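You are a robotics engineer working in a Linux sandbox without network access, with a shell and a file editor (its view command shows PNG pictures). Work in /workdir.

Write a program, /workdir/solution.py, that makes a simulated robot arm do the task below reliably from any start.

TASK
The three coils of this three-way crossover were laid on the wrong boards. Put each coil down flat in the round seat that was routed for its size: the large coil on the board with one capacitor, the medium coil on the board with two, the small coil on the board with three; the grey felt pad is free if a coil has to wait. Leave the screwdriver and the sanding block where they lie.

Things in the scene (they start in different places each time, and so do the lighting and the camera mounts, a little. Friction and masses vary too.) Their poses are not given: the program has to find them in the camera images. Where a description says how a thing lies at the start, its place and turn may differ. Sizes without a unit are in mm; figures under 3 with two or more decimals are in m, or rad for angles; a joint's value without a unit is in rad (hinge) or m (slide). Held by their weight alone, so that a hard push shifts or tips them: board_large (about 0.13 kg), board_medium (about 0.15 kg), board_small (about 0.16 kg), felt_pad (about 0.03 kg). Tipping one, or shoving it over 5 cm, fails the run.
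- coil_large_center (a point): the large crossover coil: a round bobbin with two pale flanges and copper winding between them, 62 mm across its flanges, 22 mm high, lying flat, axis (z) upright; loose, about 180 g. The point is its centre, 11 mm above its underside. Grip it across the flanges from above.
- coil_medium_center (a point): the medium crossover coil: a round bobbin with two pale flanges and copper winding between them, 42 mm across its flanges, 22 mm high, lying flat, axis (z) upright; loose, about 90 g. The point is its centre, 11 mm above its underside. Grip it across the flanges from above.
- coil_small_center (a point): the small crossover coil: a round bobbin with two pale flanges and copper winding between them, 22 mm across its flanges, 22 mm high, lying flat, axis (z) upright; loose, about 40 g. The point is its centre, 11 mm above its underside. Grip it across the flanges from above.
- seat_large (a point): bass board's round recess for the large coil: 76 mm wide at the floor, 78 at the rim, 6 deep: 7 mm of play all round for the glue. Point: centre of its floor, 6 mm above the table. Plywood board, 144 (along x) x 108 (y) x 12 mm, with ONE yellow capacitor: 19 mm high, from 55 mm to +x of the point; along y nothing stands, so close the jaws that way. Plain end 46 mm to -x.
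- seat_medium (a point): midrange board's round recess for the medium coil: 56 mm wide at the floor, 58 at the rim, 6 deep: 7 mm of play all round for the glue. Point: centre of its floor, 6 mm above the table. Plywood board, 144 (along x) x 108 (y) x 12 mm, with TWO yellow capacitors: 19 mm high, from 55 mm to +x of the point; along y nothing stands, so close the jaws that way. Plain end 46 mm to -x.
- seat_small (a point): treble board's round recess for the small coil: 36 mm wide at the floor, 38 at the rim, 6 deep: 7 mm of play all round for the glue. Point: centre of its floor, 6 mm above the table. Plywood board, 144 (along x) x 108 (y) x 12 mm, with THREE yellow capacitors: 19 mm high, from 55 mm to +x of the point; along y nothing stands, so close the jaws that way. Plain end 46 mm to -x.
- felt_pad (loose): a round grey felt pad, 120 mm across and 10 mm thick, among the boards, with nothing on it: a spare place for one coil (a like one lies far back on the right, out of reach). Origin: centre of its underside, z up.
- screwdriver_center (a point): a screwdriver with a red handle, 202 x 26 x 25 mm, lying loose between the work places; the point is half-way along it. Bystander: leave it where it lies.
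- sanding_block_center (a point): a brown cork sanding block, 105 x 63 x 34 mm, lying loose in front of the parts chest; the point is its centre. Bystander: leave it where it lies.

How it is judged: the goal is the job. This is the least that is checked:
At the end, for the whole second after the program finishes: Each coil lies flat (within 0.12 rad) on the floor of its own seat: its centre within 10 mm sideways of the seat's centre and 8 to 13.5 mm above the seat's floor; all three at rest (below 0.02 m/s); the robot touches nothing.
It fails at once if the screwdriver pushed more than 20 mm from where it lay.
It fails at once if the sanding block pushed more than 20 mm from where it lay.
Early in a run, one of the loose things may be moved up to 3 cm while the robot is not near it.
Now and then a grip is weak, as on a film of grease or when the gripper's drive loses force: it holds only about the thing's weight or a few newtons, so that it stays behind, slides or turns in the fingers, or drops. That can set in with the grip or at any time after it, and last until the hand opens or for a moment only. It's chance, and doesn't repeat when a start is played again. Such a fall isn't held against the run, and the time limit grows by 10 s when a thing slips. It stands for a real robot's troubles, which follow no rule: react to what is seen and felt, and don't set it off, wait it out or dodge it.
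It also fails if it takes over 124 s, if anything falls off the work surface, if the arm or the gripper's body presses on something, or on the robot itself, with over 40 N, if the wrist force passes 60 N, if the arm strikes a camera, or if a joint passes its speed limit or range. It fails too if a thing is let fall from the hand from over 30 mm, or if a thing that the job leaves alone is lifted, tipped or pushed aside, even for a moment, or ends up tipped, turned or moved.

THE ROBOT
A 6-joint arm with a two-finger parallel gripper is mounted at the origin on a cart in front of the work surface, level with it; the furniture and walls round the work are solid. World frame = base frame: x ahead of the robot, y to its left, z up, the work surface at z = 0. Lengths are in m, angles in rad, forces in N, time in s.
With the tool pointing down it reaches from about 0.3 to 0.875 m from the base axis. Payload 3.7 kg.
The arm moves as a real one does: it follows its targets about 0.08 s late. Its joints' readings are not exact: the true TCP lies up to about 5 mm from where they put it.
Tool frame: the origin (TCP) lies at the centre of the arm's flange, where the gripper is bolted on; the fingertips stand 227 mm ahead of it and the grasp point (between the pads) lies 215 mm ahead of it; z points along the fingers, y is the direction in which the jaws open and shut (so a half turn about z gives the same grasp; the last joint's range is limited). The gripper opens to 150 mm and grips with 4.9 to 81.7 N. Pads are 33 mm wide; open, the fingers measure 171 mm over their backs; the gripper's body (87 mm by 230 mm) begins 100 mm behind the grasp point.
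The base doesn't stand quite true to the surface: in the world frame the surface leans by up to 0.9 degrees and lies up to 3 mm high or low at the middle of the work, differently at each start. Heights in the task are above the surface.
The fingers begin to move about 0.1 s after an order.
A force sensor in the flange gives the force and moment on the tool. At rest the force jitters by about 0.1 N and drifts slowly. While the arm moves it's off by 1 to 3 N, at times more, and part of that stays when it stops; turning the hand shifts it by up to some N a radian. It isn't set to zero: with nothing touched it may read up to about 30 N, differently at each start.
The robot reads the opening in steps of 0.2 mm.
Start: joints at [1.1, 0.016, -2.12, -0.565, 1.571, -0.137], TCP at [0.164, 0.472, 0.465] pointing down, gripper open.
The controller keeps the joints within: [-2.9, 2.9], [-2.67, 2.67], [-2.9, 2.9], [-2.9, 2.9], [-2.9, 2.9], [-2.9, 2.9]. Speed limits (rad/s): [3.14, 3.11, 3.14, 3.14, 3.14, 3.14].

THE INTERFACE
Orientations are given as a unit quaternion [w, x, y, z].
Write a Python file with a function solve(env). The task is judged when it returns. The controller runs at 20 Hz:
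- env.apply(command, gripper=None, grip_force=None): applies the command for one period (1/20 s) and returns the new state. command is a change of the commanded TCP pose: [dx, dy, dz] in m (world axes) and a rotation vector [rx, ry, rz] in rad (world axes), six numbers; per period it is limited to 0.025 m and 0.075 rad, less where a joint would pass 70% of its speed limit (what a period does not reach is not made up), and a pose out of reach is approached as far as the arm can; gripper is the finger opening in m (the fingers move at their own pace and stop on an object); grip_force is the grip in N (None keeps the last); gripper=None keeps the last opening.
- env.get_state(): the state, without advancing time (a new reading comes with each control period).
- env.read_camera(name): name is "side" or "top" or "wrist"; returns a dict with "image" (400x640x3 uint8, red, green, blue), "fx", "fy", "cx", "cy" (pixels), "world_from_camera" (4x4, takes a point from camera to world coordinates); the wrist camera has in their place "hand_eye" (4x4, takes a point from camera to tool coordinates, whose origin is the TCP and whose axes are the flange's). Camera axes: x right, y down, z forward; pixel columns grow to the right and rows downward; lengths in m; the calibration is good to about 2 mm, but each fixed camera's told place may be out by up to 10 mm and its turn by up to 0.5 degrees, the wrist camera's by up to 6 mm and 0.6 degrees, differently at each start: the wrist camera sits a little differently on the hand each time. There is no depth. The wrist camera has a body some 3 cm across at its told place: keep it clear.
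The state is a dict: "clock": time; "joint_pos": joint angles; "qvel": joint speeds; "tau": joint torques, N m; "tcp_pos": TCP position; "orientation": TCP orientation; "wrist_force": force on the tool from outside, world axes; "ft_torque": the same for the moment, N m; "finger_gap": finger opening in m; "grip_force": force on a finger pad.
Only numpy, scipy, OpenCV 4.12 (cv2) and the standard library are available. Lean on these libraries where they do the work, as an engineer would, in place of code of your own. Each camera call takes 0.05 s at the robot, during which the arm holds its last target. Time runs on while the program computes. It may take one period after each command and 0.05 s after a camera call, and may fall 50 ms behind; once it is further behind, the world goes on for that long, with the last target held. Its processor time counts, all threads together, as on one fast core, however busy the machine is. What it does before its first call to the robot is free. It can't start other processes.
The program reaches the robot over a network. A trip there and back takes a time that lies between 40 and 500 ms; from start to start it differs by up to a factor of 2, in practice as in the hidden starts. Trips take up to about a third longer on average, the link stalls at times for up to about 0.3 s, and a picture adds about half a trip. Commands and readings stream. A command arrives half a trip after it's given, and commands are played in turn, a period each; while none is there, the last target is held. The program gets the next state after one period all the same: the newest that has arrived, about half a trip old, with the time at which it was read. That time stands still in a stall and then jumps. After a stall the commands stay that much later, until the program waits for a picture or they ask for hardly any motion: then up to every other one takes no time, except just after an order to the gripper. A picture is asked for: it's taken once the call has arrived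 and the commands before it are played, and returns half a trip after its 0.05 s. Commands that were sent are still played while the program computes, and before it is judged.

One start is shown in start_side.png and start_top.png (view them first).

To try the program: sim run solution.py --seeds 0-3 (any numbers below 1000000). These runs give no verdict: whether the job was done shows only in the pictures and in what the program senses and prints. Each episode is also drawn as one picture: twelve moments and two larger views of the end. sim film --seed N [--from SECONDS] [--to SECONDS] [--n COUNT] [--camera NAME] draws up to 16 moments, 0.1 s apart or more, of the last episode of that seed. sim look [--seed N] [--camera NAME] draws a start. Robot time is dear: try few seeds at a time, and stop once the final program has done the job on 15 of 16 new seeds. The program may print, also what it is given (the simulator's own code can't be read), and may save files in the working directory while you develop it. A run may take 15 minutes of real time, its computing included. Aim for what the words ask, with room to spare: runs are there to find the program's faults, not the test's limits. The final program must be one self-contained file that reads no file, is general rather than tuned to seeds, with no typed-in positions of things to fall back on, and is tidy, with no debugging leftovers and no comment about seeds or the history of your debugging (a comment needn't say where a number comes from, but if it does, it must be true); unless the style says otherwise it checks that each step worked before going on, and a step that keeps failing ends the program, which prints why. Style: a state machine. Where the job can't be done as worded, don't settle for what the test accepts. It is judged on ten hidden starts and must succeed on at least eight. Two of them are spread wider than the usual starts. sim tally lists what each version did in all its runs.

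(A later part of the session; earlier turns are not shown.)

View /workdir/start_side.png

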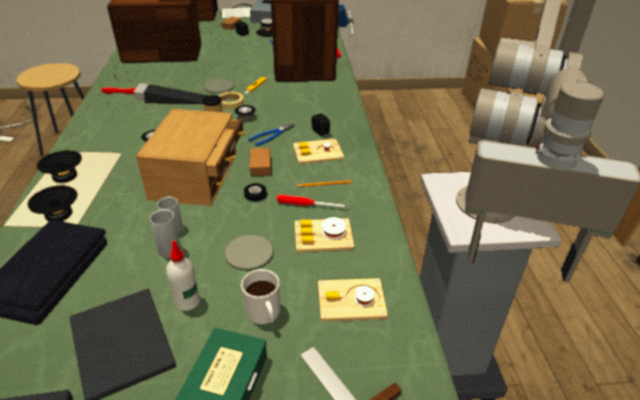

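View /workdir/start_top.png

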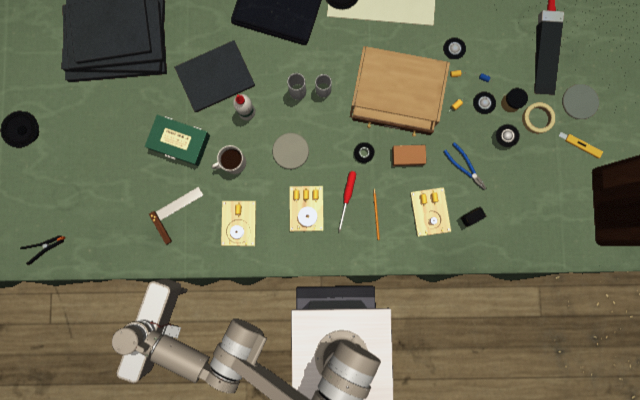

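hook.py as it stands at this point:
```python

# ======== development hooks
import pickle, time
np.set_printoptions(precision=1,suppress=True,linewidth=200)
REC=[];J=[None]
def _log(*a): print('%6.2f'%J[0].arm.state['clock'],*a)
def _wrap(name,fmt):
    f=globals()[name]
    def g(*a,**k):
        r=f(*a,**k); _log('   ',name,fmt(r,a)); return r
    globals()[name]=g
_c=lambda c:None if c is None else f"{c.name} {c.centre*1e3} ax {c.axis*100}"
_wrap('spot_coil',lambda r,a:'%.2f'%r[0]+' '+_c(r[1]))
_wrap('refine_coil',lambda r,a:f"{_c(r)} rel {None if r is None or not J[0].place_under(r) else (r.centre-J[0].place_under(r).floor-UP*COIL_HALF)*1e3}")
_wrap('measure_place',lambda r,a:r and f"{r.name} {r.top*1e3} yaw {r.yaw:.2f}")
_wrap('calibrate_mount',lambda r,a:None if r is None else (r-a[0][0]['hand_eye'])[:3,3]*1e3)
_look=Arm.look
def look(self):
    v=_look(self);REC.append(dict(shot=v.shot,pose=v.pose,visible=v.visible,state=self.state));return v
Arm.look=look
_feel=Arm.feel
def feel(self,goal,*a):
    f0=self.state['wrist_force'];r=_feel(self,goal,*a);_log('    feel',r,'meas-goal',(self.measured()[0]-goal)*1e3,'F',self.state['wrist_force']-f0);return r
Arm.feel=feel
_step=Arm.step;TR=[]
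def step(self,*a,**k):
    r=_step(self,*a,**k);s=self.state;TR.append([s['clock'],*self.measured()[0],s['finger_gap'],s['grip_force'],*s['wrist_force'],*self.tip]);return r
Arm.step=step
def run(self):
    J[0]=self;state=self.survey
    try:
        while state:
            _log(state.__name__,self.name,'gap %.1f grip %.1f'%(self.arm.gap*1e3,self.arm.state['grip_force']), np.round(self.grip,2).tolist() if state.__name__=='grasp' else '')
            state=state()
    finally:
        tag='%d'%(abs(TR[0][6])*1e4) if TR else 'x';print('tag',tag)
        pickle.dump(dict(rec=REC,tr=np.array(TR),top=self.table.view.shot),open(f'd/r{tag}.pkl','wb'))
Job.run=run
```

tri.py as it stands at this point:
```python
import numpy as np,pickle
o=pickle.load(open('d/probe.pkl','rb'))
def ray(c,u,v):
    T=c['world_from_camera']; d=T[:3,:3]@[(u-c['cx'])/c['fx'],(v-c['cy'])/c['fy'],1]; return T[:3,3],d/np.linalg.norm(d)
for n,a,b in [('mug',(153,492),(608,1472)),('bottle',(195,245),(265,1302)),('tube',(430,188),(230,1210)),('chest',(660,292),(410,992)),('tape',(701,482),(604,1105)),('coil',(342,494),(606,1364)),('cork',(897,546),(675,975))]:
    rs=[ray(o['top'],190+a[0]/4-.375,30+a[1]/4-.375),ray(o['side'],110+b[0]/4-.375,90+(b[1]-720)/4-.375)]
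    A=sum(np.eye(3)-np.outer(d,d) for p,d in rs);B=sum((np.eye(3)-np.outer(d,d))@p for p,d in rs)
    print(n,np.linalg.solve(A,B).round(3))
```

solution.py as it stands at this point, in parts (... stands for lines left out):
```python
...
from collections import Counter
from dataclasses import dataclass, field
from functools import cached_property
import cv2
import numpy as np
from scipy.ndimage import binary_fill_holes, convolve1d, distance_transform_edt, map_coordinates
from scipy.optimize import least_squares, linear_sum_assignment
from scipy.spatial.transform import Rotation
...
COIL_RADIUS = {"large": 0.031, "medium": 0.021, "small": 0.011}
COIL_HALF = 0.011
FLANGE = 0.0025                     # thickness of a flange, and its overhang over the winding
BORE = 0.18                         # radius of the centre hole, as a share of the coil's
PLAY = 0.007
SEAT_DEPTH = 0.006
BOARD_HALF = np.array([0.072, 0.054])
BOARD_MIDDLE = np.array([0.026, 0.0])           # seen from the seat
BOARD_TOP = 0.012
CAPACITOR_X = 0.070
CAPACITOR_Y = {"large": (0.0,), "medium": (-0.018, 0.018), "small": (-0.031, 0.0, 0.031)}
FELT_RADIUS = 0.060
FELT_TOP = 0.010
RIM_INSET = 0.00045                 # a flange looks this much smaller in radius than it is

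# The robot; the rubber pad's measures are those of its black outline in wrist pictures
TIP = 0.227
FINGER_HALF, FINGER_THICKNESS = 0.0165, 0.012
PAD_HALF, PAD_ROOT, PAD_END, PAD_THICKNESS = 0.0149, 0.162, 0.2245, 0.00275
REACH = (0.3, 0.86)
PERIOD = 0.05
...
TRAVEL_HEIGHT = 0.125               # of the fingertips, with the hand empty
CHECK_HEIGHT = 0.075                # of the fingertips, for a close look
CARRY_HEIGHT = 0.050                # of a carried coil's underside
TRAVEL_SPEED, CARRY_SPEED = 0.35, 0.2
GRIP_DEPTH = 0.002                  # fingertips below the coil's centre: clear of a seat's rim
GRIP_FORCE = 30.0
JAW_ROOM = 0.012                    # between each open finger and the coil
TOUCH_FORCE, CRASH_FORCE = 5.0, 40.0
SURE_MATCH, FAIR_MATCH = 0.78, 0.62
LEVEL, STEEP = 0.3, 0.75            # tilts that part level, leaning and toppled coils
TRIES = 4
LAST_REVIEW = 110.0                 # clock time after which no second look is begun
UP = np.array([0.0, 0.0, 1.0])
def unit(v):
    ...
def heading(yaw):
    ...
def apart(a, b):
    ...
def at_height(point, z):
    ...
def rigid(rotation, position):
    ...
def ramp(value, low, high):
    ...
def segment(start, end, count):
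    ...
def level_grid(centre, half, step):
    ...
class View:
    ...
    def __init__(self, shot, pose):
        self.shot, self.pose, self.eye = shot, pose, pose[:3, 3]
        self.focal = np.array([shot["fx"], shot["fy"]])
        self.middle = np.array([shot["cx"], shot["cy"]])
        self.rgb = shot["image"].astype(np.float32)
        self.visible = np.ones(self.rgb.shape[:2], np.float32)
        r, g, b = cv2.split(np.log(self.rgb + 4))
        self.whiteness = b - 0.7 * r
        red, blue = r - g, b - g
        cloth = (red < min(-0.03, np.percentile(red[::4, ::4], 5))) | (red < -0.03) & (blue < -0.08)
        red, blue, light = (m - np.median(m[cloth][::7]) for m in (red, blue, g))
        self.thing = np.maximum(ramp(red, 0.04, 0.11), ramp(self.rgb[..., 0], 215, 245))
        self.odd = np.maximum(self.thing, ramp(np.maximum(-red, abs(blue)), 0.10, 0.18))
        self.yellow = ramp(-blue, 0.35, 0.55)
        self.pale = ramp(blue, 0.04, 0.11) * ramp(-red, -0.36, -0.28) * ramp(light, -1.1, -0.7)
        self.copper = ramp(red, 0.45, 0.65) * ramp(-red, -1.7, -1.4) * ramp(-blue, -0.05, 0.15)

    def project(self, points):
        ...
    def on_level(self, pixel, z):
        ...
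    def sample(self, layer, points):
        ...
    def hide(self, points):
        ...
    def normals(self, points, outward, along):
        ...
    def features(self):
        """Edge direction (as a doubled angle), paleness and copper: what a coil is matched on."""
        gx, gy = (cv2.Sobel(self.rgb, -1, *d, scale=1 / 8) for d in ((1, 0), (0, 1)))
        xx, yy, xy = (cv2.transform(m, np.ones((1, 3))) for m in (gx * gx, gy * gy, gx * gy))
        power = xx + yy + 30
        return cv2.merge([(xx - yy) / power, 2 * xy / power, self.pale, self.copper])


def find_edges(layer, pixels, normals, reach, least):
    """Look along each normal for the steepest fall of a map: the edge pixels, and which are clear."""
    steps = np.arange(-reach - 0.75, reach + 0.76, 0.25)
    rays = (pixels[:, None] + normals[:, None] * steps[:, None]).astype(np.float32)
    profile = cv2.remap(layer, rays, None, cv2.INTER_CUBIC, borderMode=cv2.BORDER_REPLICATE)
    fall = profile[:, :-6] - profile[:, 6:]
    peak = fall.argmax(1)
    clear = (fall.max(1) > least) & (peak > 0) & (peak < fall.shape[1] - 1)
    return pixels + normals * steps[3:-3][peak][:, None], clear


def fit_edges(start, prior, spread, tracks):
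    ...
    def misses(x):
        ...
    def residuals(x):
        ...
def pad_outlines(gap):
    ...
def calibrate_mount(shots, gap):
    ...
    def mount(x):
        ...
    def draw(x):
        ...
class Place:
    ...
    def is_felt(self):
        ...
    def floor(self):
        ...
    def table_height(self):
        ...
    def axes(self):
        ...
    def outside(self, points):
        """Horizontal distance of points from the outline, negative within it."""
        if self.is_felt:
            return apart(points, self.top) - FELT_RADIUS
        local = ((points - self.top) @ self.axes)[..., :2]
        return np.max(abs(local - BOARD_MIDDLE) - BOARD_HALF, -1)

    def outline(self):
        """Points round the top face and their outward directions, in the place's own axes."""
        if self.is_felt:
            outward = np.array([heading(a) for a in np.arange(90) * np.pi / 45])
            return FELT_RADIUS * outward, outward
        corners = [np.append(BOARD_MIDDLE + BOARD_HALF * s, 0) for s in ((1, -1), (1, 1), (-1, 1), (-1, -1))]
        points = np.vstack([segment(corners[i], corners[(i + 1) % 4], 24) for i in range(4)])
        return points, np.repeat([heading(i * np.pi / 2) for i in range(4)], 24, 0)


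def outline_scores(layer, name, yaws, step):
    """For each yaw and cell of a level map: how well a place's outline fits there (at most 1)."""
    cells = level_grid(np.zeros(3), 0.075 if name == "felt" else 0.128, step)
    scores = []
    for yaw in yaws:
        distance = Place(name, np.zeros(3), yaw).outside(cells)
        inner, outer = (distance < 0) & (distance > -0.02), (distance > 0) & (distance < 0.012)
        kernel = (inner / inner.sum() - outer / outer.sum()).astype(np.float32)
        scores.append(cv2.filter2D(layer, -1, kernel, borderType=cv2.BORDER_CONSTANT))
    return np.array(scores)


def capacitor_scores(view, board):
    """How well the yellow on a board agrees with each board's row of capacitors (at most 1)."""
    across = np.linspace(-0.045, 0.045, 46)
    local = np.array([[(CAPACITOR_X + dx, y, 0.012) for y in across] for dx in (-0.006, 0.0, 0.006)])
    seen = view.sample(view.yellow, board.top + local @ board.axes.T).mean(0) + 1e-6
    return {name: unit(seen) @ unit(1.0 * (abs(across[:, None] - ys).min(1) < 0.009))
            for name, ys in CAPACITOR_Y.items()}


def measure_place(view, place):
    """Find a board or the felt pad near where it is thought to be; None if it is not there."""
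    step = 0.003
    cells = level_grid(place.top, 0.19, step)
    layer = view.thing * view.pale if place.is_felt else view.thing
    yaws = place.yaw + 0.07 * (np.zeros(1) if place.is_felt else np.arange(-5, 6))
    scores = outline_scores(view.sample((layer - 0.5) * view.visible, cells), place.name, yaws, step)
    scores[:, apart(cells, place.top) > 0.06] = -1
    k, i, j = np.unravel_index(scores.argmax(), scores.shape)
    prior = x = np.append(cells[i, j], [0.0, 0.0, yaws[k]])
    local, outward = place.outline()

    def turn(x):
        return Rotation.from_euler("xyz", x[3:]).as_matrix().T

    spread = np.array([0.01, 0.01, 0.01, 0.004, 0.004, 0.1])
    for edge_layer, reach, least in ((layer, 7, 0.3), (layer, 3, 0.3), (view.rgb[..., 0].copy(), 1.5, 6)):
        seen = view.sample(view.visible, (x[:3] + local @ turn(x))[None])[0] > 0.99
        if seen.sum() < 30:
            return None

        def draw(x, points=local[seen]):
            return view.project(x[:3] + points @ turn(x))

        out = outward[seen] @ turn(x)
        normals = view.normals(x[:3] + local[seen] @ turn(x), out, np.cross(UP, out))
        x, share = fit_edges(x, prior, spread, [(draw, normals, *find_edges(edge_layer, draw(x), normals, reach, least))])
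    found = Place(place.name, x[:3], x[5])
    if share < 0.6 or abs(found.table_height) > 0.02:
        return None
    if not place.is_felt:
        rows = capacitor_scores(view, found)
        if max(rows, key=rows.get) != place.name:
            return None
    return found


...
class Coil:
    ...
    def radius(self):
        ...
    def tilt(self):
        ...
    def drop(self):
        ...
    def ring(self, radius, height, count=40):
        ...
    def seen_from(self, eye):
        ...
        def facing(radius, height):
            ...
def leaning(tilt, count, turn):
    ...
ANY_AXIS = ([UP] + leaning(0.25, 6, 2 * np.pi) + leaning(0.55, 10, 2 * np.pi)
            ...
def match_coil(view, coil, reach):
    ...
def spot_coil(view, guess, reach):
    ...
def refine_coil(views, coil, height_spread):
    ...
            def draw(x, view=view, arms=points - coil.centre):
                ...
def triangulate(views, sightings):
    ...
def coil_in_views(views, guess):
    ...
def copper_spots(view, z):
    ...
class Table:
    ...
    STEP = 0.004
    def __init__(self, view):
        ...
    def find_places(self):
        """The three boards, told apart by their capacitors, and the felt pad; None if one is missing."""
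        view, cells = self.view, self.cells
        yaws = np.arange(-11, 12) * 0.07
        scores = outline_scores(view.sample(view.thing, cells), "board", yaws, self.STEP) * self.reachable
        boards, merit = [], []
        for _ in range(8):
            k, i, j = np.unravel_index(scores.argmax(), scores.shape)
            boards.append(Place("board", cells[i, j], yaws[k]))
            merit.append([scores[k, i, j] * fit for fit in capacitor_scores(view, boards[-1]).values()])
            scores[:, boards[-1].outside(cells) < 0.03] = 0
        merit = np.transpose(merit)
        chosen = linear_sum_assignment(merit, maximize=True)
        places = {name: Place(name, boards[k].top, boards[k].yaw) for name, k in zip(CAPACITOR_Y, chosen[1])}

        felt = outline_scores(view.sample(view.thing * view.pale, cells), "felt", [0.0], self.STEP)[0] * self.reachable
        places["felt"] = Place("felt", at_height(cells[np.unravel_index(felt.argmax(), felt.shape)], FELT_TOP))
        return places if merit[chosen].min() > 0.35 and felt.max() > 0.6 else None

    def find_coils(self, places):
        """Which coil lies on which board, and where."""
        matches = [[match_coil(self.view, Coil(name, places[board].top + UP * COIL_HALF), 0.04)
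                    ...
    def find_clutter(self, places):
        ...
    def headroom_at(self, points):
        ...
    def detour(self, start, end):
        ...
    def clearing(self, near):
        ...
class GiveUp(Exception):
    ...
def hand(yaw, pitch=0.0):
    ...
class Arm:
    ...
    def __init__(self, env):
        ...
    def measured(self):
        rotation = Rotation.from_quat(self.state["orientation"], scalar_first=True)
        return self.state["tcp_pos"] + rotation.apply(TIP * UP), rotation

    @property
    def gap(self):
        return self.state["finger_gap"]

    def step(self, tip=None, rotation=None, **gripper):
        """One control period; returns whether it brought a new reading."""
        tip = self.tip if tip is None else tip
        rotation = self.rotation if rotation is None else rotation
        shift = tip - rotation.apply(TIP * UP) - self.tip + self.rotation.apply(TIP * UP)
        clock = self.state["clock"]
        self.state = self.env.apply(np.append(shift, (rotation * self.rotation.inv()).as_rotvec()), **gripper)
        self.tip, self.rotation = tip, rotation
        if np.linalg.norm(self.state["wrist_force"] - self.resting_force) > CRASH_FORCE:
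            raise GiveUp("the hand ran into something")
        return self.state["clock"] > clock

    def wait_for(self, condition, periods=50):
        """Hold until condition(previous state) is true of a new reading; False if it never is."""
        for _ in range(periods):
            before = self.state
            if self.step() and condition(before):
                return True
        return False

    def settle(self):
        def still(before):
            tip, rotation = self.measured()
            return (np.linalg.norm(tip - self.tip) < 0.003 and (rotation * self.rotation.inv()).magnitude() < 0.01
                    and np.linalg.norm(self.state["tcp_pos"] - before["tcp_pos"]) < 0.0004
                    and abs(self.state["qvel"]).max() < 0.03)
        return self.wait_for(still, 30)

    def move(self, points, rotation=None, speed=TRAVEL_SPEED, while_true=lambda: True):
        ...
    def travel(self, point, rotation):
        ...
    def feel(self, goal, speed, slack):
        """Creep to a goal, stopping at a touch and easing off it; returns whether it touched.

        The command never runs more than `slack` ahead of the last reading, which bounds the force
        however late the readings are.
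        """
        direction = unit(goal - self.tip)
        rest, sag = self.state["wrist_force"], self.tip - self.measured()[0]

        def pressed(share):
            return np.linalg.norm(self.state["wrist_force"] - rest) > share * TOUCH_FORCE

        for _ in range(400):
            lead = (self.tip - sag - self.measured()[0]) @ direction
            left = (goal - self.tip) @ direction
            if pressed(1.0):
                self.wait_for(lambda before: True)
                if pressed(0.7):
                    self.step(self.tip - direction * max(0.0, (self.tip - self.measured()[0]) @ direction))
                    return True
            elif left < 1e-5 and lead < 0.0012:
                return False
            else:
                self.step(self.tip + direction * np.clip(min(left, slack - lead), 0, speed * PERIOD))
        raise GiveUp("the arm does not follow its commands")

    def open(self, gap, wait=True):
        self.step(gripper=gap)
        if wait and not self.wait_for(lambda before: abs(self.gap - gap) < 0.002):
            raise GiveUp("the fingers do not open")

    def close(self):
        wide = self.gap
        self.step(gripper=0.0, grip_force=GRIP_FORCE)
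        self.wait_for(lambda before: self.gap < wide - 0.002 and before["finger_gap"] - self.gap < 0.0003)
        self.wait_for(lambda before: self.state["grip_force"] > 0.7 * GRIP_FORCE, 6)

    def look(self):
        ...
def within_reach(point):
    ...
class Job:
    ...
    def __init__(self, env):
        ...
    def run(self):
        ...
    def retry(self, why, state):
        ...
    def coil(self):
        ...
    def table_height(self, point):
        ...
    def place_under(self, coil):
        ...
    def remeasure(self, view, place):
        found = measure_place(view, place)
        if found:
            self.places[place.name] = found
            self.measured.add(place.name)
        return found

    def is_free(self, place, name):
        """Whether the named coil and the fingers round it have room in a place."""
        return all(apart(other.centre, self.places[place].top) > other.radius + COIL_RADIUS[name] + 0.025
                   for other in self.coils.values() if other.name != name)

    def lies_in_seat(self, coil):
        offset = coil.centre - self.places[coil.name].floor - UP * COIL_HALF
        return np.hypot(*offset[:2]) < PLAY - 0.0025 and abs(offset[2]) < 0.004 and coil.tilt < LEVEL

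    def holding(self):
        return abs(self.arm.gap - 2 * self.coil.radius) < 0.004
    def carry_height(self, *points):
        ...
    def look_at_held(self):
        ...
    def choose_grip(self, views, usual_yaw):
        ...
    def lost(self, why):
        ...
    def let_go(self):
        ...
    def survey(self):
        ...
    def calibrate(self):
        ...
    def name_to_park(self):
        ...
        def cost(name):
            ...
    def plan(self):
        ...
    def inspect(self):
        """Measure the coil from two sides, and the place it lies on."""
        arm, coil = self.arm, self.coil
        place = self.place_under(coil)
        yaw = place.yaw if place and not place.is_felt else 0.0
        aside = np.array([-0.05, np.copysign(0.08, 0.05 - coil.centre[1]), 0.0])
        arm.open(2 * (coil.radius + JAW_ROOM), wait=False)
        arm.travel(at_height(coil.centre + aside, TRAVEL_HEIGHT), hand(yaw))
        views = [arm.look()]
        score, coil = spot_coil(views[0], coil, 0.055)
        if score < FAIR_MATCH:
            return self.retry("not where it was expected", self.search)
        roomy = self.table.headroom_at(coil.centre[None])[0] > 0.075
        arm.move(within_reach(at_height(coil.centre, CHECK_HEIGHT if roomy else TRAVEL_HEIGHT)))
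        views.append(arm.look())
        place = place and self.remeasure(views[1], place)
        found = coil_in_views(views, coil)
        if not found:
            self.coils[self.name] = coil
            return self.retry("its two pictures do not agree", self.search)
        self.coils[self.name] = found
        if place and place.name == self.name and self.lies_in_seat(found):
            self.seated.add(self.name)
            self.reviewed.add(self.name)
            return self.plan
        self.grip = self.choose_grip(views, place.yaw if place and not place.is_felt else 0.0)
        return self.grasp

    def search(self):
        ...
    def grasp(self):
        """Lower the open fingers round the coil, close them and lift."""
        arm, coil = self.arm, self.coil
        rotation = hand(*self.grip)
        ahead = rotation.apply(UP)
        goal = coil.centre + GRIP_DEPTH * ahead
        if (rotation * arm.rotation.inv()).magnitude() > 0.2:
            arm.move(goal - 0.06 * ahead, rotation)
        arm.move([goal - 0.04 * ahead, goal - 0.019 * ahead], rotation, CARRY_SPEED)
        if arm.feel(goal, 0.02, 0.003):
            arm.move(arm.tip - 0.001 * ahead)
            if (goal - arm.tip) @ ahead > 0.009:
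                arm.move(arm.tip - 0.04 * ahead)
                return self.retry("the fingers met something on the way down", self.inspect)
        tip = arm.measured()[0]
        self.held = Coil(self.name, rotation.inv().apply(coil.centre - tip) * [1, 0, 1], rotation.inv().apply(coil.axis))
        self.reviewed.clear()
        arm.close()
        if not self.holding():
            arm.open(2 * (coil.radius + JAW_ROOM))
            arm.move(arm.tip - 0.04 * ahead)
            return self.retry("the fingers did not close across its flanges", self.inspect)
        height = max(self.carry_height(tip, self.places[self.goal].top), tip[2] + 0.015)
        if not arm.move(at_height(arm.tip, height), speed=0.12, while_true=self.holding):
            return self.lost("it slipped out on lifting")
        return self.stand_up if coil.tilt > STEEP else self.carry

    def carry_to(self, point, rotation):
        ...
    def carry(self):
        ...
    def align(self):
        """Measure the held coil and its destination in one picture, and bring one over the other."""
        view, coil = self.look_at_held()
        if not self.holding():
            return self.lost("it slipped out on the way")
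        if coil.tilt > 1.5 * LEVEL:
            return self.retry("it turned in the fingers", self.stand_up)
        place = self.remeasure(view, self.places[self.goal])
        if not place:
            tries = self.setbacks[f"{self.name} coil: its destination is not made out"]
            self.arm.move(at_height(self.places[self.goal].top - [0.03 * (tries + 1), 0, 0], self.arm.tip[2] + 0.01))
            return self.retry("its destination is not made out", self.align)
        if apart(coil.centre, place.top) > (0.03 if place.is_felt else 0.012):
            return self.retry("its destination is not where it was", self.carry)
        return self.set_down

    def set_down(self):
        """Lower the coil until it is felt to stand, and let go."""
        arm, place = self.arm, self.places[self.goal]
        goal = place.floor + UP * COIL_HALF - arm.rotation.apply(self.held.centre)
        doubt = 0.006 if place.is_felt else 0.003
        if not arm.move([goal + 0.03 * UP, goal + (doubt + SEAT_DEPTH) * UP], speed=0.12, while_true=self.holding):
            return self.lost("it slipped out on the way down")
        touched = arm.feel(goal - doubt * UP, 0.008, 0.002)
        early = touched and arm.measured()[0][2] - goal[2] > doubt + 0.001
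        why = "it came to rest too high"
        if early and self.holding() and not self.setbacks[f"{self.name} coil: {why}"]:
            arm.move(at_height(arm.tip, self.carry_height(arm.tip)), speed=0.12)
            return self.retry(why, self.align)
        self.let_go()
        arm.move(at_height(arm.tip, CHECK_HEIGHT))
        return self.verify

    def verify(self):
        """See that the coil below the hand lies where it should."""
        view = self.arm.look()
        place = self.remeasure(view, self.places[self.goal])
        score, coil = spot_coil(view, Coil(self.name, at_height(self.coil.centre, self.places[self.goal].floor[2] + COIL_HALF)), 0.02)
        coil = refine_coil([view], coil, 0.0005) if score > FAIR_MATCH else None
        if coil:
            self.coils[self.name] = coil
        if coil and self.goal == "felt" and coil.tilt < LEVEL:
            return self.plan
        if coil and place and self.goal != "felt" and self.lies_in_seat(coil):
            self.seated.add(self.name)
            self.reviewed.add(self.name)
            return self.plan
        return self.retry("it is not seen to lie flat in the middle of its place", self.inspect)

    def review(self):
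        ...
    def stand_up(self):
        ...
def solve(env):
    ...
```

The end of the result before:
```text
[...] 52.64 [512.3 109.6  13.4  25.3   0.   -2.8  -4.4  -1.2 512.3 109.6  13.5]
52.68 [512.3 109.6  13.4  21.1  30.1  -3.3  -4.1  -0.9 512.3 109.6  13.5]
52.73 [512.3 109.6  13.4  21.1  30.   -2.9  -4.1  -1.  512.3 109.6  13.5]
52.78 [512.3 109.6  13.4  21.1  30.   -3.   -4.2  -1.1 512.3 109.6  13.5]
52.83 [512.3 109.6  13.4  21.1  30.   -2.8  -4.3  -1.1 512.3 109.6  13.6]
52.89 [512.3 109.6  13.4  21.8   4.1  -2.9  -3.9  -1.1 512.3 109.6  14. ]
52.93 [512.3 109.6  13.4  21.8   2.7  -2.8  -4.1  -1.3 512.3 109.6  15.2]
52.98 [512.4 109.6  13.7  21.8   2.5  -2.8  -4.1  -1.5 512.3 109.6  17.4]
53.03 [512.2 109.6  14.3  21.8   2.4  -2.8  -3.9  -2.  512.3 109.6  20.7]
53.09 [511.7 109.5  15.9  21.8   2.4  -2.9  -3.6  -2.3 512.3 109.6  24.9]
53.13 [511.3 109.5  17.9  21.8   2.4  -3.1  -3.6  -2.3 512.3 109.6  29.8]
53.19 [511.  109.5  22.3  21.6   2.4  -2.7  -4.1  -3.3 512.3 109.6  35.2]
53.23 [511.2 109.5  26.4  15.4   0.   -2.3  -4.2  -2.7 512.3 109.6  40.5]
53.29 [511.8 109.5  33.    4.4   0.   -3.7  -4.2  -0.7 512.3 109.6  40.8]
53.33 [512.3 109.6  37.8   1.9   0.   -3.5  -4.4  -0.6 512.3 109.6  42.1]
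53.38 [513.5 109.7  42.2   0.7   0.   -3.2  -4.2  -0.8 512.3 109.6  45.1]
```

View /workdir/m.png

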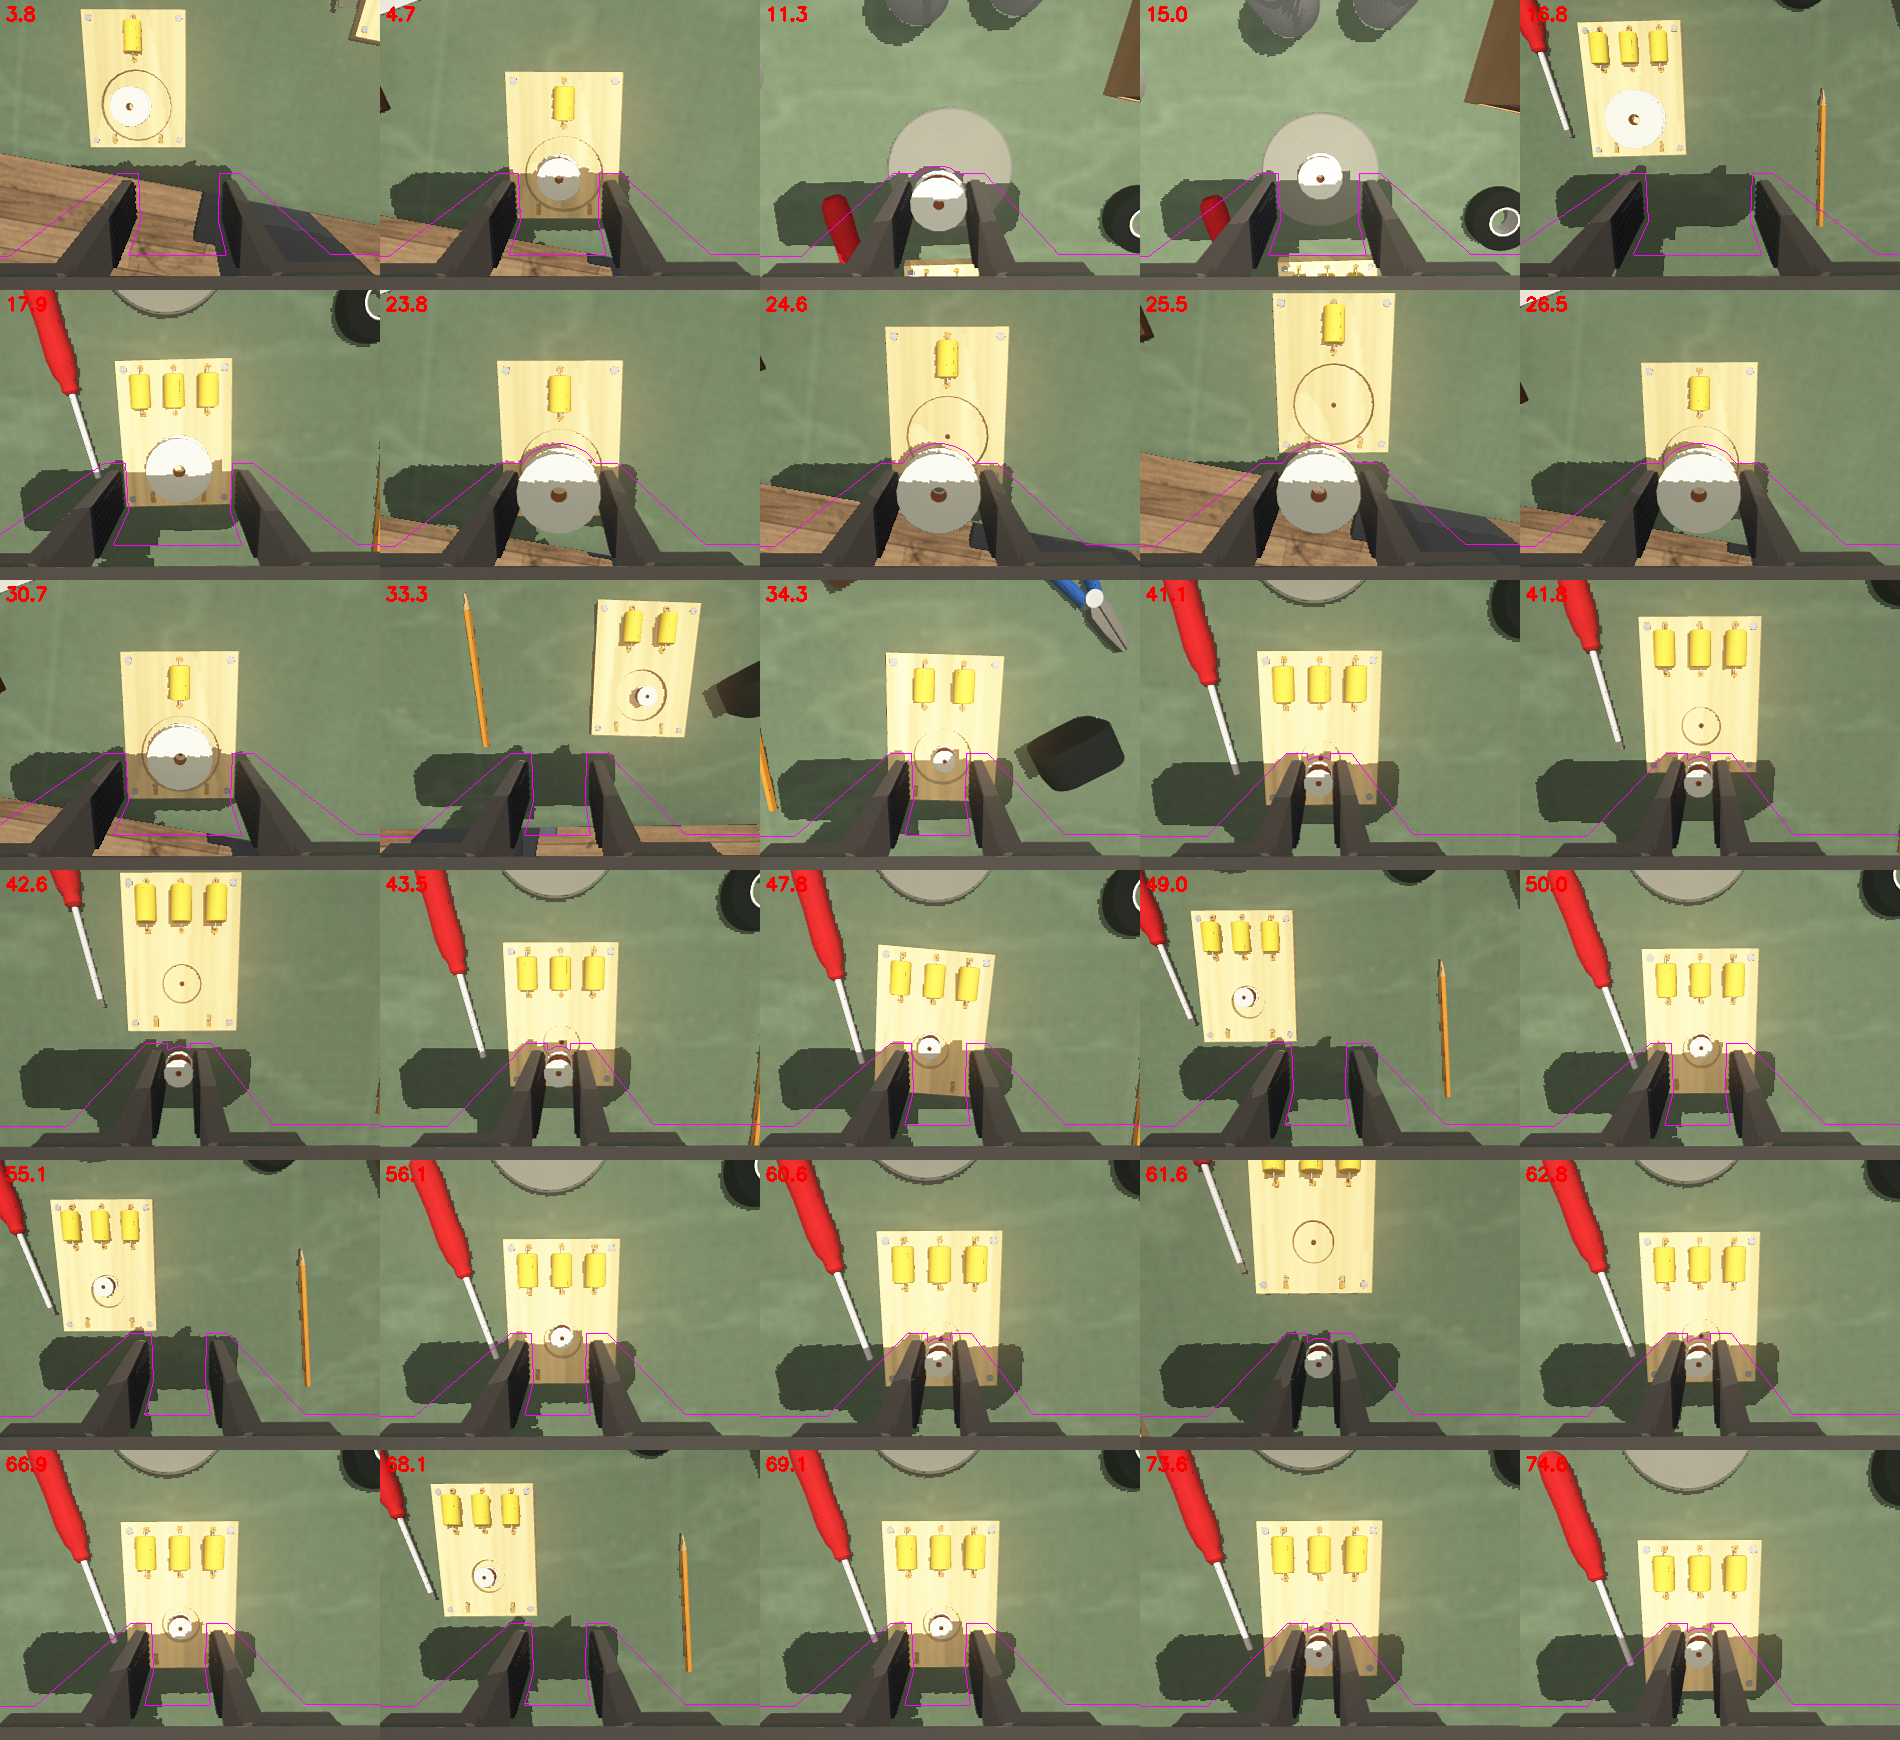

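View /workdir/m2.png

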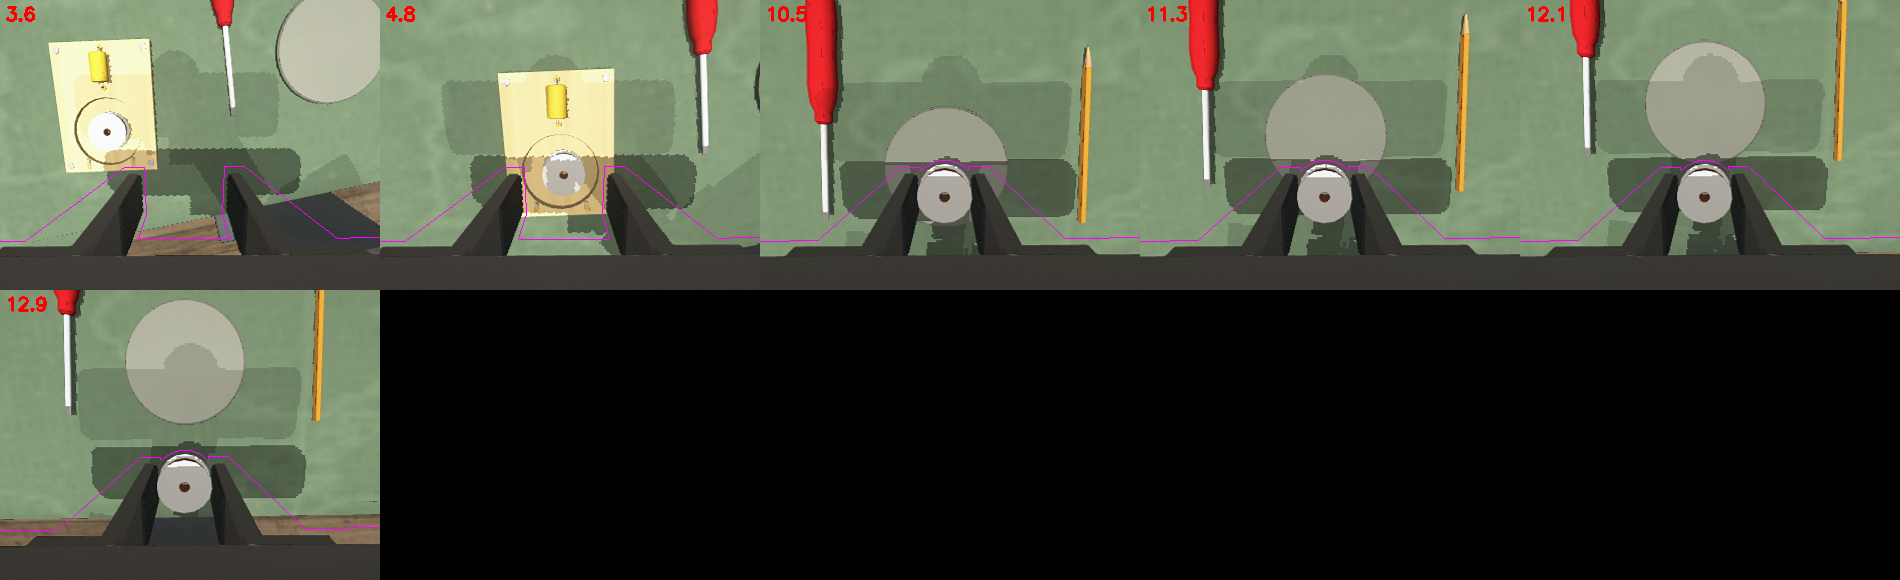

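```bash
cd /workdir; python3 - <<'E'
s=open('solution.py').read()
def R(a,b):
    global s
    assert s.count(a)>=1,a
    s=s.replace(a,b)
def between(a,b,new):
    global s
    i=s.index(a);j=s.index(b,i);s=s[:i]+new+s[j:]
R("""        self.thing = np.maximum(ramp(red, 0.04, 0.11), ramp(self.rgb[..., 0], 215, 245))
        self.odd = np.maximum(self.thing, ramp(np.maximum(-red, abs(blue)), 0.10, 0.18))
""","""        self.wood = np.clip(red, -0.02, 0.25) + 0.3 * np.clip(light + red, 0, 0.7)
        self.grey = np.clip(red + blue, 0, 0.4)
        self.odd = ramp(np.maximum(abs(red) + 0.02, abs(blue)), 0.08, 0.16)
""")
R("FELT_RADIUS = 0.060\n","FELT_RADIUS = 0.0595                # as it looks, without its rounded edge\n")
between("def outline_scores","def capacitor_scores",'''def outline_scores(view, cells, name, yaws):
    """For each yaw and cell of a level grid: the share of a place's outline that is seen about it."""
    step = cells[1, 0, 0] - cells[0, 0, 0]
    layer = view.sample(view.grey if name == "felt" else view.wood, cells)
    slope = [cv2.Sobel(layer, -1, *d, scale=1 / 4) for d in ((0, 1), (1, 0))]
    weight = cv2.erode(view.sample(view.visible, cells), None) / (cv2.magnitude(*slope) + 0.05)
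    half = round(0.12 / step)
    scores = []
    for yaw in yaws:
        place = Place(name, np.zeros(3), yaw)
        points, outward = (v @ place.axes.T for v in place.outline())
        score = 0
        for axis in (0, 1):
            kernel = np.zeros((2 * half + 1, 2 * half + 1), np.float32)
            np.add.at(kernel, tuple(half + np.round(points[:, :2].T / step).astype(int)), -outward[:, axis] / len(points))
            score = score + cv2.filter2D(slope[axis] * weight, -1, kernel, borderType=cv2.BORDER_CONSTANT)
        scores.append(score)
    return np.array(scores)


''')
between("    step = 0.003\n","    scores[:, apart(cells",'''    cells = level_grid(place.top, 0.19, 0.003)
    yaws = place.yaw + 0.06 * (np.zeros(1) if place.is_felt else np.arange(-6, 7))
    scores = outline_scores(view, cells, place.name, yaws)
''')
R("""    for edge_layer, reach, least in ((layer, 7, 0.3), (layer, 3, 0.3), (view.rgb[..., 0].copy(), 1.5, 6)):
""","""    passes = [(view.grey, reach, 0.05) for reach in (5, 2.5, 1.5)] if place.is_felt else [
        (view.wood, 5, 0.05), (view.wood, 2.5, 0.05), (view.rgb[..., 0].copy(), 1.5, 6)]
    for layer, reach, least in passes:
""")
R("find_edges(edge_layer,","find_edges(layer,")
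R('outline_scores(view.sample(view.thing, cells), "board", yaws, self.STEP)','outline_scores(view, cells, "board", yaws)')
R('''        felt = outline_scores(view.sample(view.thing * view.pale, cells), "felt", [0.0], self.STEP)[0] * self.reachable
''','''        felt = outline_scores(view, cells, "felt", [0.0])[0] * self.reachable
        felt *= cv2.blur(view.sample(view.pale, cells), (19, 19))
''')
R("> 0.35 and felt.max() > 0.6","> 0.4 and felt.max() > 0.4")
R('''    def outline(self):''','''    def height_at(self, points):
        """Height of the surface under points; minus infinity beside the place."""
        in_seat = not self.is_felt and apart(points, self.top) < COIL_RADIUS[self.name] + PLAY
        return np.where(self.outside(points) < 0, self.top[2] - SEAT_DEPTH * in_seat, -np.inf)

    def outline(self):''')
# resting height
R('''    def lies_in_seat(self''','''    def at_rest(self, coil, view):
        """The coil slid along the line of sight onto what it must rest on, if that is close.

        Heights from the boards' outlines are surer than those from two views of a coil.
        """
        level = Coil(coil.name, coil.centre, UP if coil.tilt < 0.07 else coil.axis)
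        shrink = 0.002 if level.tilt < STEEP else 0.0
        points = np.vstack([level.ring(coil.radius - shrink, h)[0] for h in (-COIL_HALF, COIL_HALF)])
        ground = np.max([self.places[name].height_at(points) for name in self.measured], 0, initial=-np.inf)
        shift = np.max(np.maximum(ground, self.table_height(coil.centre)) - points[:, 2])
        if abs(shift) > 0.008:
            return coil
        return Coil(coil.name, view.on_level(view.project(coil.centre), coil.centre[2] + shift), level.axis)

    def lies_in_seat(self''')
R("ground = np.max([self.places[name].height_at(points) for name in self.measured], 0, initial=-np.inf)\n        shift = np.max(np.maximum(ground, self.table_height(coil.centre)) - points[:, 2])",
  "ground = [place.height_at(points) for place in self.places.values()]\n        shift = np.max(np.maximum(np.max(ground, 0), self.table_height(coil.centre)) - points[:, 2])")
R("""        self.coils[self.name] = found
""","""        self.coils[self.name] = found = self.at_rest(found, views[1])
""")
R("""            self.measured.add(place.name)
""","""            self.measured.add(place.name)
            for other in self.places.values():
                if other.name not in self.measured:
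                    other.top = other.top + UP * (self.table_height(other.top) - other.table_height)
""")
# feel
between("        for _ in range(400):","    def open(self",'''        for _ in range(600):
            lead = (self.tip - sag - self.measured()[0]) @ direction
            left = (goal - self.tip) @ direction
            if left < 1e-5:
                self.wait_for(lambda before: pressed(1.0) or self.is_still(before))
            if pressed(1.0):
                self.wait_for(lambda before: True)
                if pressed(0.7):
                    self.step(self.tip - direction * (max(0.0, (self.tip - self.measured()[0]) @ direction) + 0.0005))
                    self.wait_for(lambda before: not pressed(0.7), 8)
                    return True
            elif left < 1e-5:
                return False
            elif self.step(self.tip + direction * np.clip(min(left, slack - lead), 0, speed * PERIOD)) and lead > 0.9 * slack:
                sag = sag + 0.0001 * direction
        raise GiveUp("the arm does not follow its commands")

''')
between("    def settle(self):","    def move(",'''    def is_still(self, before):
        return (np.linalg.norm(self.state["tcp_pos"] - before["tcp_pos"]) < 0.00025
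                and abs(self.state["qvel"]).max() < 0.03)

    def settle(self):
        def arrived(before):
            tip, rotation = self.measured()
            return (np.linalg.norm(tip - self.tip) < 0.0035 and self.is_still(before)
                    and (rotation * self.rotation.inv()).magnitude() < 0.012)
        return self.wait_for(arrived, 30)

''')
# weak grip at lifting
R("""        if not arm.move(at_height(arm.tip, height), speed=0.12, while_true=self.holding):
            return self.lost("it slipped out on lifting")
        return self.stand_up if coil.tilt > STEEP else self.carry
""","""        start = arm.tip
        if arm.move(at_height(start, height), speed=0.1, while_true=lambda: self.holding() and arm.grips_firmly):
            return self.stand_up if coil.tilt > STEEP else self.carry
        arm.settle()
        if not self.holding():
            return self.lost("it slipped out on lifting")
        arm.feel(start, 0.015, 0.0025)
        self.let_go()
        arm.move(arm.tip + 0.04 * UP)
        return self.retry("the grip was weak, so it was put back", self.inspect)
""")
R("""    def step(self, tip=None""","""    @property
    def grips_firmly(self):
        return self.state["grip_force"] > 0.5 * GRIP_FORCE

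    def step(self, tip=None""")
R("""self.wait_for(lambda before: self.state["grip_force"] > 0.7 * GRIP_FORCE, 6)""","""self.wait_for(lambda before: self.grips_firmly, 4)""")
R("direction = unit(goal - self.tip)\n","direction = unit(goal - self.tip - 1e-6 * UP)\n")
between("        place = self.remeasure(view, self.places[self.goal])\n        if not place:","    def set_down",'''        if self.remeasure(view, self.places[self.goal]):
            return self.set_down
        back = self.arm.tip + [-0.03, 0.0, 0.0]
        if not self.arm.move(within_reach(back), speed=CARRY_SPEED, while_true=self.holding):
            return self.lost("it slipped out on the way")
        return self.retry("its destination is not made out", self.align)

''')
R("""        goal = place.floor + UP * COIL_HALF - arm.rotation.apply(self.held.centre)
""","""        rotation = hand(place.yaw)
        goal = place.floor + UP * COIL_HALF - rotation.apply(self.held.centre)
""")
R("if not arm.move([goal + 0.03 * UP, goal + (doubt + SEAT_DEPTH) * UP], speed=0.12, while_true=self.holding):","if not arm.move([at_height(goal, arm.tip[2]), goal + (doubt + SEAT_DEPTH) * UP], rotation, 0.1, self.holding):")
R("touched = arm.feel(goal - doubt * UP,","touched = arm.feel(goal - (doubt + 0.002) * UP,")
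R("> doubt + 0.001\n","> doubt + 0.0015\n")
R("""        place = place and self.remeasure(views[1], place)
""","""        measured = place and self.remeasure(views[1], place)
""")
R("""        if place and place.name == self.name and self.lies_in_seat(found):""","""        if measured and place.name == self.name and self.lies_in_seat(found):""")
R("self.choose_grip(views, place.yaw if place and not place.is_felt else 0.0)","self.choose_grip(views, measured.yaw if measured else yaw)")
R("yaw = place.yaw if place and not place.is_felt else 0.0","yaw = place.yaw if place else 0.0")
R("found = Place(place.name, x[:3], x[5])","found = Place(place.name, x[:3], 0.0 if place.is_felt else x[5])")
open('solution.py','w').write(s)
h=open('hook.py').read()
h=h.replace("_look=Arm.look","""_rest=Job.at_rest
def at_rest(self,c,v):
    r=_rest(self,c,v);_log('    rest shift %.1f'%((r.centre-c.centre)[2]*1e3));return r
Job.at_rest=at_rest
_look=Arm.look""")
open('hook.py','w').write(h)
E
cat > t5.py <<'E'
import solution as S
from solution import *
import pickle,glob,time,sys
np.set_printoptions(precision=1,suppress=True,linewidth=200)
_f=S.fit_edges;last=[0]
def f(*a):
    r=_f(*a);last[0]=r[1];return r
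S.fit_edges=f
rng=np.random.default_rng(0)
for fn in sorted(glob.glob('d/r*.pkl')):
    D=pickle.load(open(fn,'rb'));t=Table(View(D['top'],D['top']['world_from_camera']));P=t.find_places();out={}
    for r in D['rec']:
        v=View(r['shot'],r['pose']);v.visible=r['visible'];tip=r['state']['tcp_pos']
        p=min(P.values(),key=lambda p:apart(p.top,tip))
        if apart(p.top,tip)>.05: continue
        q=measure_place(v,Place(p.name,p.top+[*rng.uniform(-.02,.02,2),0],p.yaw+rng.uniform(-.2,.2)*(not p.is_felt)))
        out.setdefault(p.name,[]).append((q.top*1e3,last[0]) if q else (np.full(3,np.nan),last[0]))
    for n,o in out.items():
        a=np.array([x[0] for x in o]);print(fn,n,len(a),'fails',np.isnan(a[:,0]).sum(),'mean',np.nanmean(a,0),'range',np.nanmax(a,0)-np.nanmin(a,0),'minshare %.2f'%min(x[1] for x in o))
E
python3 t5.py
cat > t6.py <<'E'
import solution as S,inspect,pickle,glob,time
src=open('solution.py').read().replace("        return places if merit[chosen]","        print(merit[chosen].round(2),np.sort(merit.ravel())[-4].round(2),felt.max().round(2),(felt*(apart(cells,places['felt'].top)>.05)).max().round(2),end=' ')\n        return places if merit[chosen]")
exec(src)
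c=pickle.load(open('d/probe.pkl','rb'))['top']
for fn in sorted(glob.glob('tops/*.png')):
    c['image']=cv2.imread(fn)[...,::-1].copy();t0=time.process_time()
    t=Table(View(c,c['world_from_camera']));P=t.find_places();C=t.find_coils(P)
    print(fn,[min(P,key=lambda n:apart(P[n].top,k.centre))[0] for k in C.values()],round(time.process_time()-t0,2))
E
python3 t6.py
```

```text
d/r1714.pkl small 4 fails 0 mean [633.9  67.2  10.4] range [0.5 0.7 0.6] minshare 1.00
d/r1714.pkl felt 3 fails 0 mean [425.2 231.7   9.2] range [0.3 0.4 0.7] minshare 1.00
d/r1714.pkl medium 4 fails 0 mean [ 422.9 -238.3    6.9] range [0.2 0.1 0.7] minshare 1.00
d/r1714.pkl large 3 fails 0 mean [421.7  -9.    9.2] range [0.1 0.2 0.1] minshare 1.00
d/r20331.pkl small 2 fails 0 mean [654.9 162.7  10.6] range [0.  0.1 0.5] minshare 0.99
d/r20331.pkl felt 2 fails 0 mean [374.1 225.5   4.3] range [0.3 0.1 0. ] minshare 1.00
d/r20331.pkl medium 1 fails 0 mean [ 416.9 -255.4    5.2] range [0. 0. 0.] minshare 0.93
d/r24759.pkl small 3 fails 0 mean [639.3 203.2  13.8] range [0.4 0.4 0.5] minshare 1.00
d/r24759.pkl felt 3 fails 0 mean [ 368.9 -241.6    8.1] range [0.5 0.4 0.7] minshare 1.00
d/r24759.pkl medium 3 fails 0 mean [352.3 248.5  14.5] range [0.4 0.3 0.3] minshare 1.00
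d/r24759.pkl large 3 fails 0 mean [446.8  95.7  12.9] range [0.3 0.1 0.7] minshare 0.99
d/r3891.pkl large 5 fails 0 mean [341.5 364.4  11.4] range [0.5 0.3 0.8] minshare 1.00
d/r3891.pkl felt 2 fails 0 mean [704.1 106.6   4.3] range [0.6 0.  0.8] minshare 1.00
d/r3891.pkl small 13 fails 0 mean [505.6 106.6   9.8] range [ 2.2 11.5  0.9] minshare 1.00
d/r3891.pkl medium 1 fails 0 mean [ 428.  -302.4   12. ] range [0. 0. 0.] minshare 1.00
d/r55211.pkl large 1 fails 0 mean [388.6 276.5  13.3] range [0. 0. 0.] minshare 0.99
d/r55211.pkl felt 2 fails 0 mean [424.7  15.2  11. ] range [0.5 0.2 0.5] minshare 1.00
[0.79 0.81 0.83] 0.48 0.83 0.28 tops/0.png ['s', 'l', 'm'] 0.81
[0.75 0.76 0.8 ] 0.45 0.81 0.26 tops/1.png ['s', 'l', 'm'] 0.77
[0.79 0.73 0.84] 0.51 0.81 0.27 tops/10.png ['s', 'l', 'm'] 0.71
[0.81 0.82 0.7 ] 0.47 0.82 0.26 tops/11.png ['s', 'l', 'm'] 0.6
[0.84 0.86 0.79] 0.49 0.83 0.28 tops/12.png ['s', 'l', 'm'] 0.61
[0.83 0.81 0.84] 0.48 0.81 0.27 tops/13.png ['s', 'l', 'm'] 0.55
[0.75 0.83 0.81] 0.48 0.83 0.29 tops/14.png ['s', 'l', 'm'] 0.63
[0.82 0.74 0.84] 0.49 0.82 0.22 tops/15.png ['s', 'l', 'm'] 0.59
[0.84 0.84 0.79] 0.49 0.83 0.22 tops/16.png ['s', 'l', 'm'] 0.55
[0.76 0.82 0.78] 0.46 0.82 0.34 tops/17.png ['s', 'l', 'm'] 0.57
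[0.82 0.81 0.86] 0.5 0.83 0.3 tops/18.png ['s', 'l', 'm'] 0.55
[0.85 0.86 0.82] 0.49 0.82 0.3 tops/19.png ['s', 'l', 'm'] 0.48
[0.86 0.85 0.84] 0.5 0.83 0.24 tops/2.png ['s', 'l', 'm'] 0.48
[0.84 0.84 0.84] 0.5 0.82 0.26 tops/20.png ['s', 'l', 'm'] 0.57
[0.82 0.79 0.83] 0.47 0.82 0.24 tops/21.png ['s', 'l', 'm'] 0.54
[0.83 0.78 0.78] 0.48 0.83 0.22 tops/22.png ['s', 'l', 'm'] 0.52
[0.86 0.84 0.82] 0.5 0.84 0.26 tops/23.png ['s', 'l', 'm'] 0.51
[0.73 0.82 0.81] 0.46 0.84 0.23 tops/24.png ['s', 'l', 'm'] 0.54
[0.85 0.82 0.85] 0.49 0.8 0.26 tops/25.png ['s', 'l', 'm'] 0.62
[0.71 0.86 0.85] 0.5 0.82 0.23 tops/26.png ['s', 'l', 'm'] 0.45
[0.75 0.85 0.86] 0.49 0.84 0.26 tops/27.png ['s', 'l', 'm'] 0.43
[0.84 0.73 0.83] 0.48 0.83 0.29 tops/28.png ['s', 'l', 'm'] 0.5
[0.72 0.72 0.85] 0.52 0.82 0.25 tops/29.png ['s', 'l', 'm'] 0.62
[0.78 0.86 0.82] 0.51 0.82 0.28 tops/3.png ['s', 'l', 'm'] 0.61
[0.81 0.74 0.86] 0.52 0.83 0.27 tops/30.png ['s', 'l', 'm'] 0.59
[0.84 0.87 0.86] 0.5 0.83 0.29 tops/31.png ['s', 'l', 'm'] 0.54
[0.86 0.75 0.7 ] 0.5 0.84 0.21 tops/32.png ['s', 'l', 'm'] 0.56
[0.85 0.81 0.84] 0.49 0.82 0.25 tops/33.png ['s', 'l', 'm'] 0.65
[0.8  0.84 0.78] 0.47 0.81 0.23 tops/34.png ['s', 'l', 'm'] 0.58
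[0.85 0.73 0.83] 0.49 0.82 0.29 tops/35.png ['s', 'l', 'm'] 0.52
[0.73 0.82 0.83] 0.46 0.82 0.23 tops/36.png ['s', 'l', 'm'] 0.52
[0.79 0.83 0.83] 0.48 0.83 0.2 tops/37.png ['s', 'l', 'm'] 0.5
[0.79 0.62 0.8 ] 0.47 0.82 0.23 tops/38.png ['s', 'l', 'm'] 0.54
[0.81 0.83 0.78] 0.47 0.83 0.23 tops/39.png ['s', 'l', 'm'] 0.59
[0.83 0.8  0.77] 0.48 0.83 0.21 tops/4.png ['s', 'l', 'm'] 0.6
[0.83 0.8  0.82] 0.49 0.84 0.22 tops/5.png ['s', 'l', 'm'] 0.5
[0.84 0.76 0.86] 0.51 0.82 0.2 tops/6.png ['s', 'l', 'm'] 0.54
[0.83 0.71 0.75] 0.48 0.83 0.25 tops/7.png ['s', 'l', 'm'] 0.57
[0.84 0.8  0.84] 0.5 0.83 0.2 tops/8.png ['s', 'l', 'm'] 0.62
[0.84 0.73 0.84] 0.48 0.82 0.22 tops/9.png ['s', 'l', 'm'] 0.55
```

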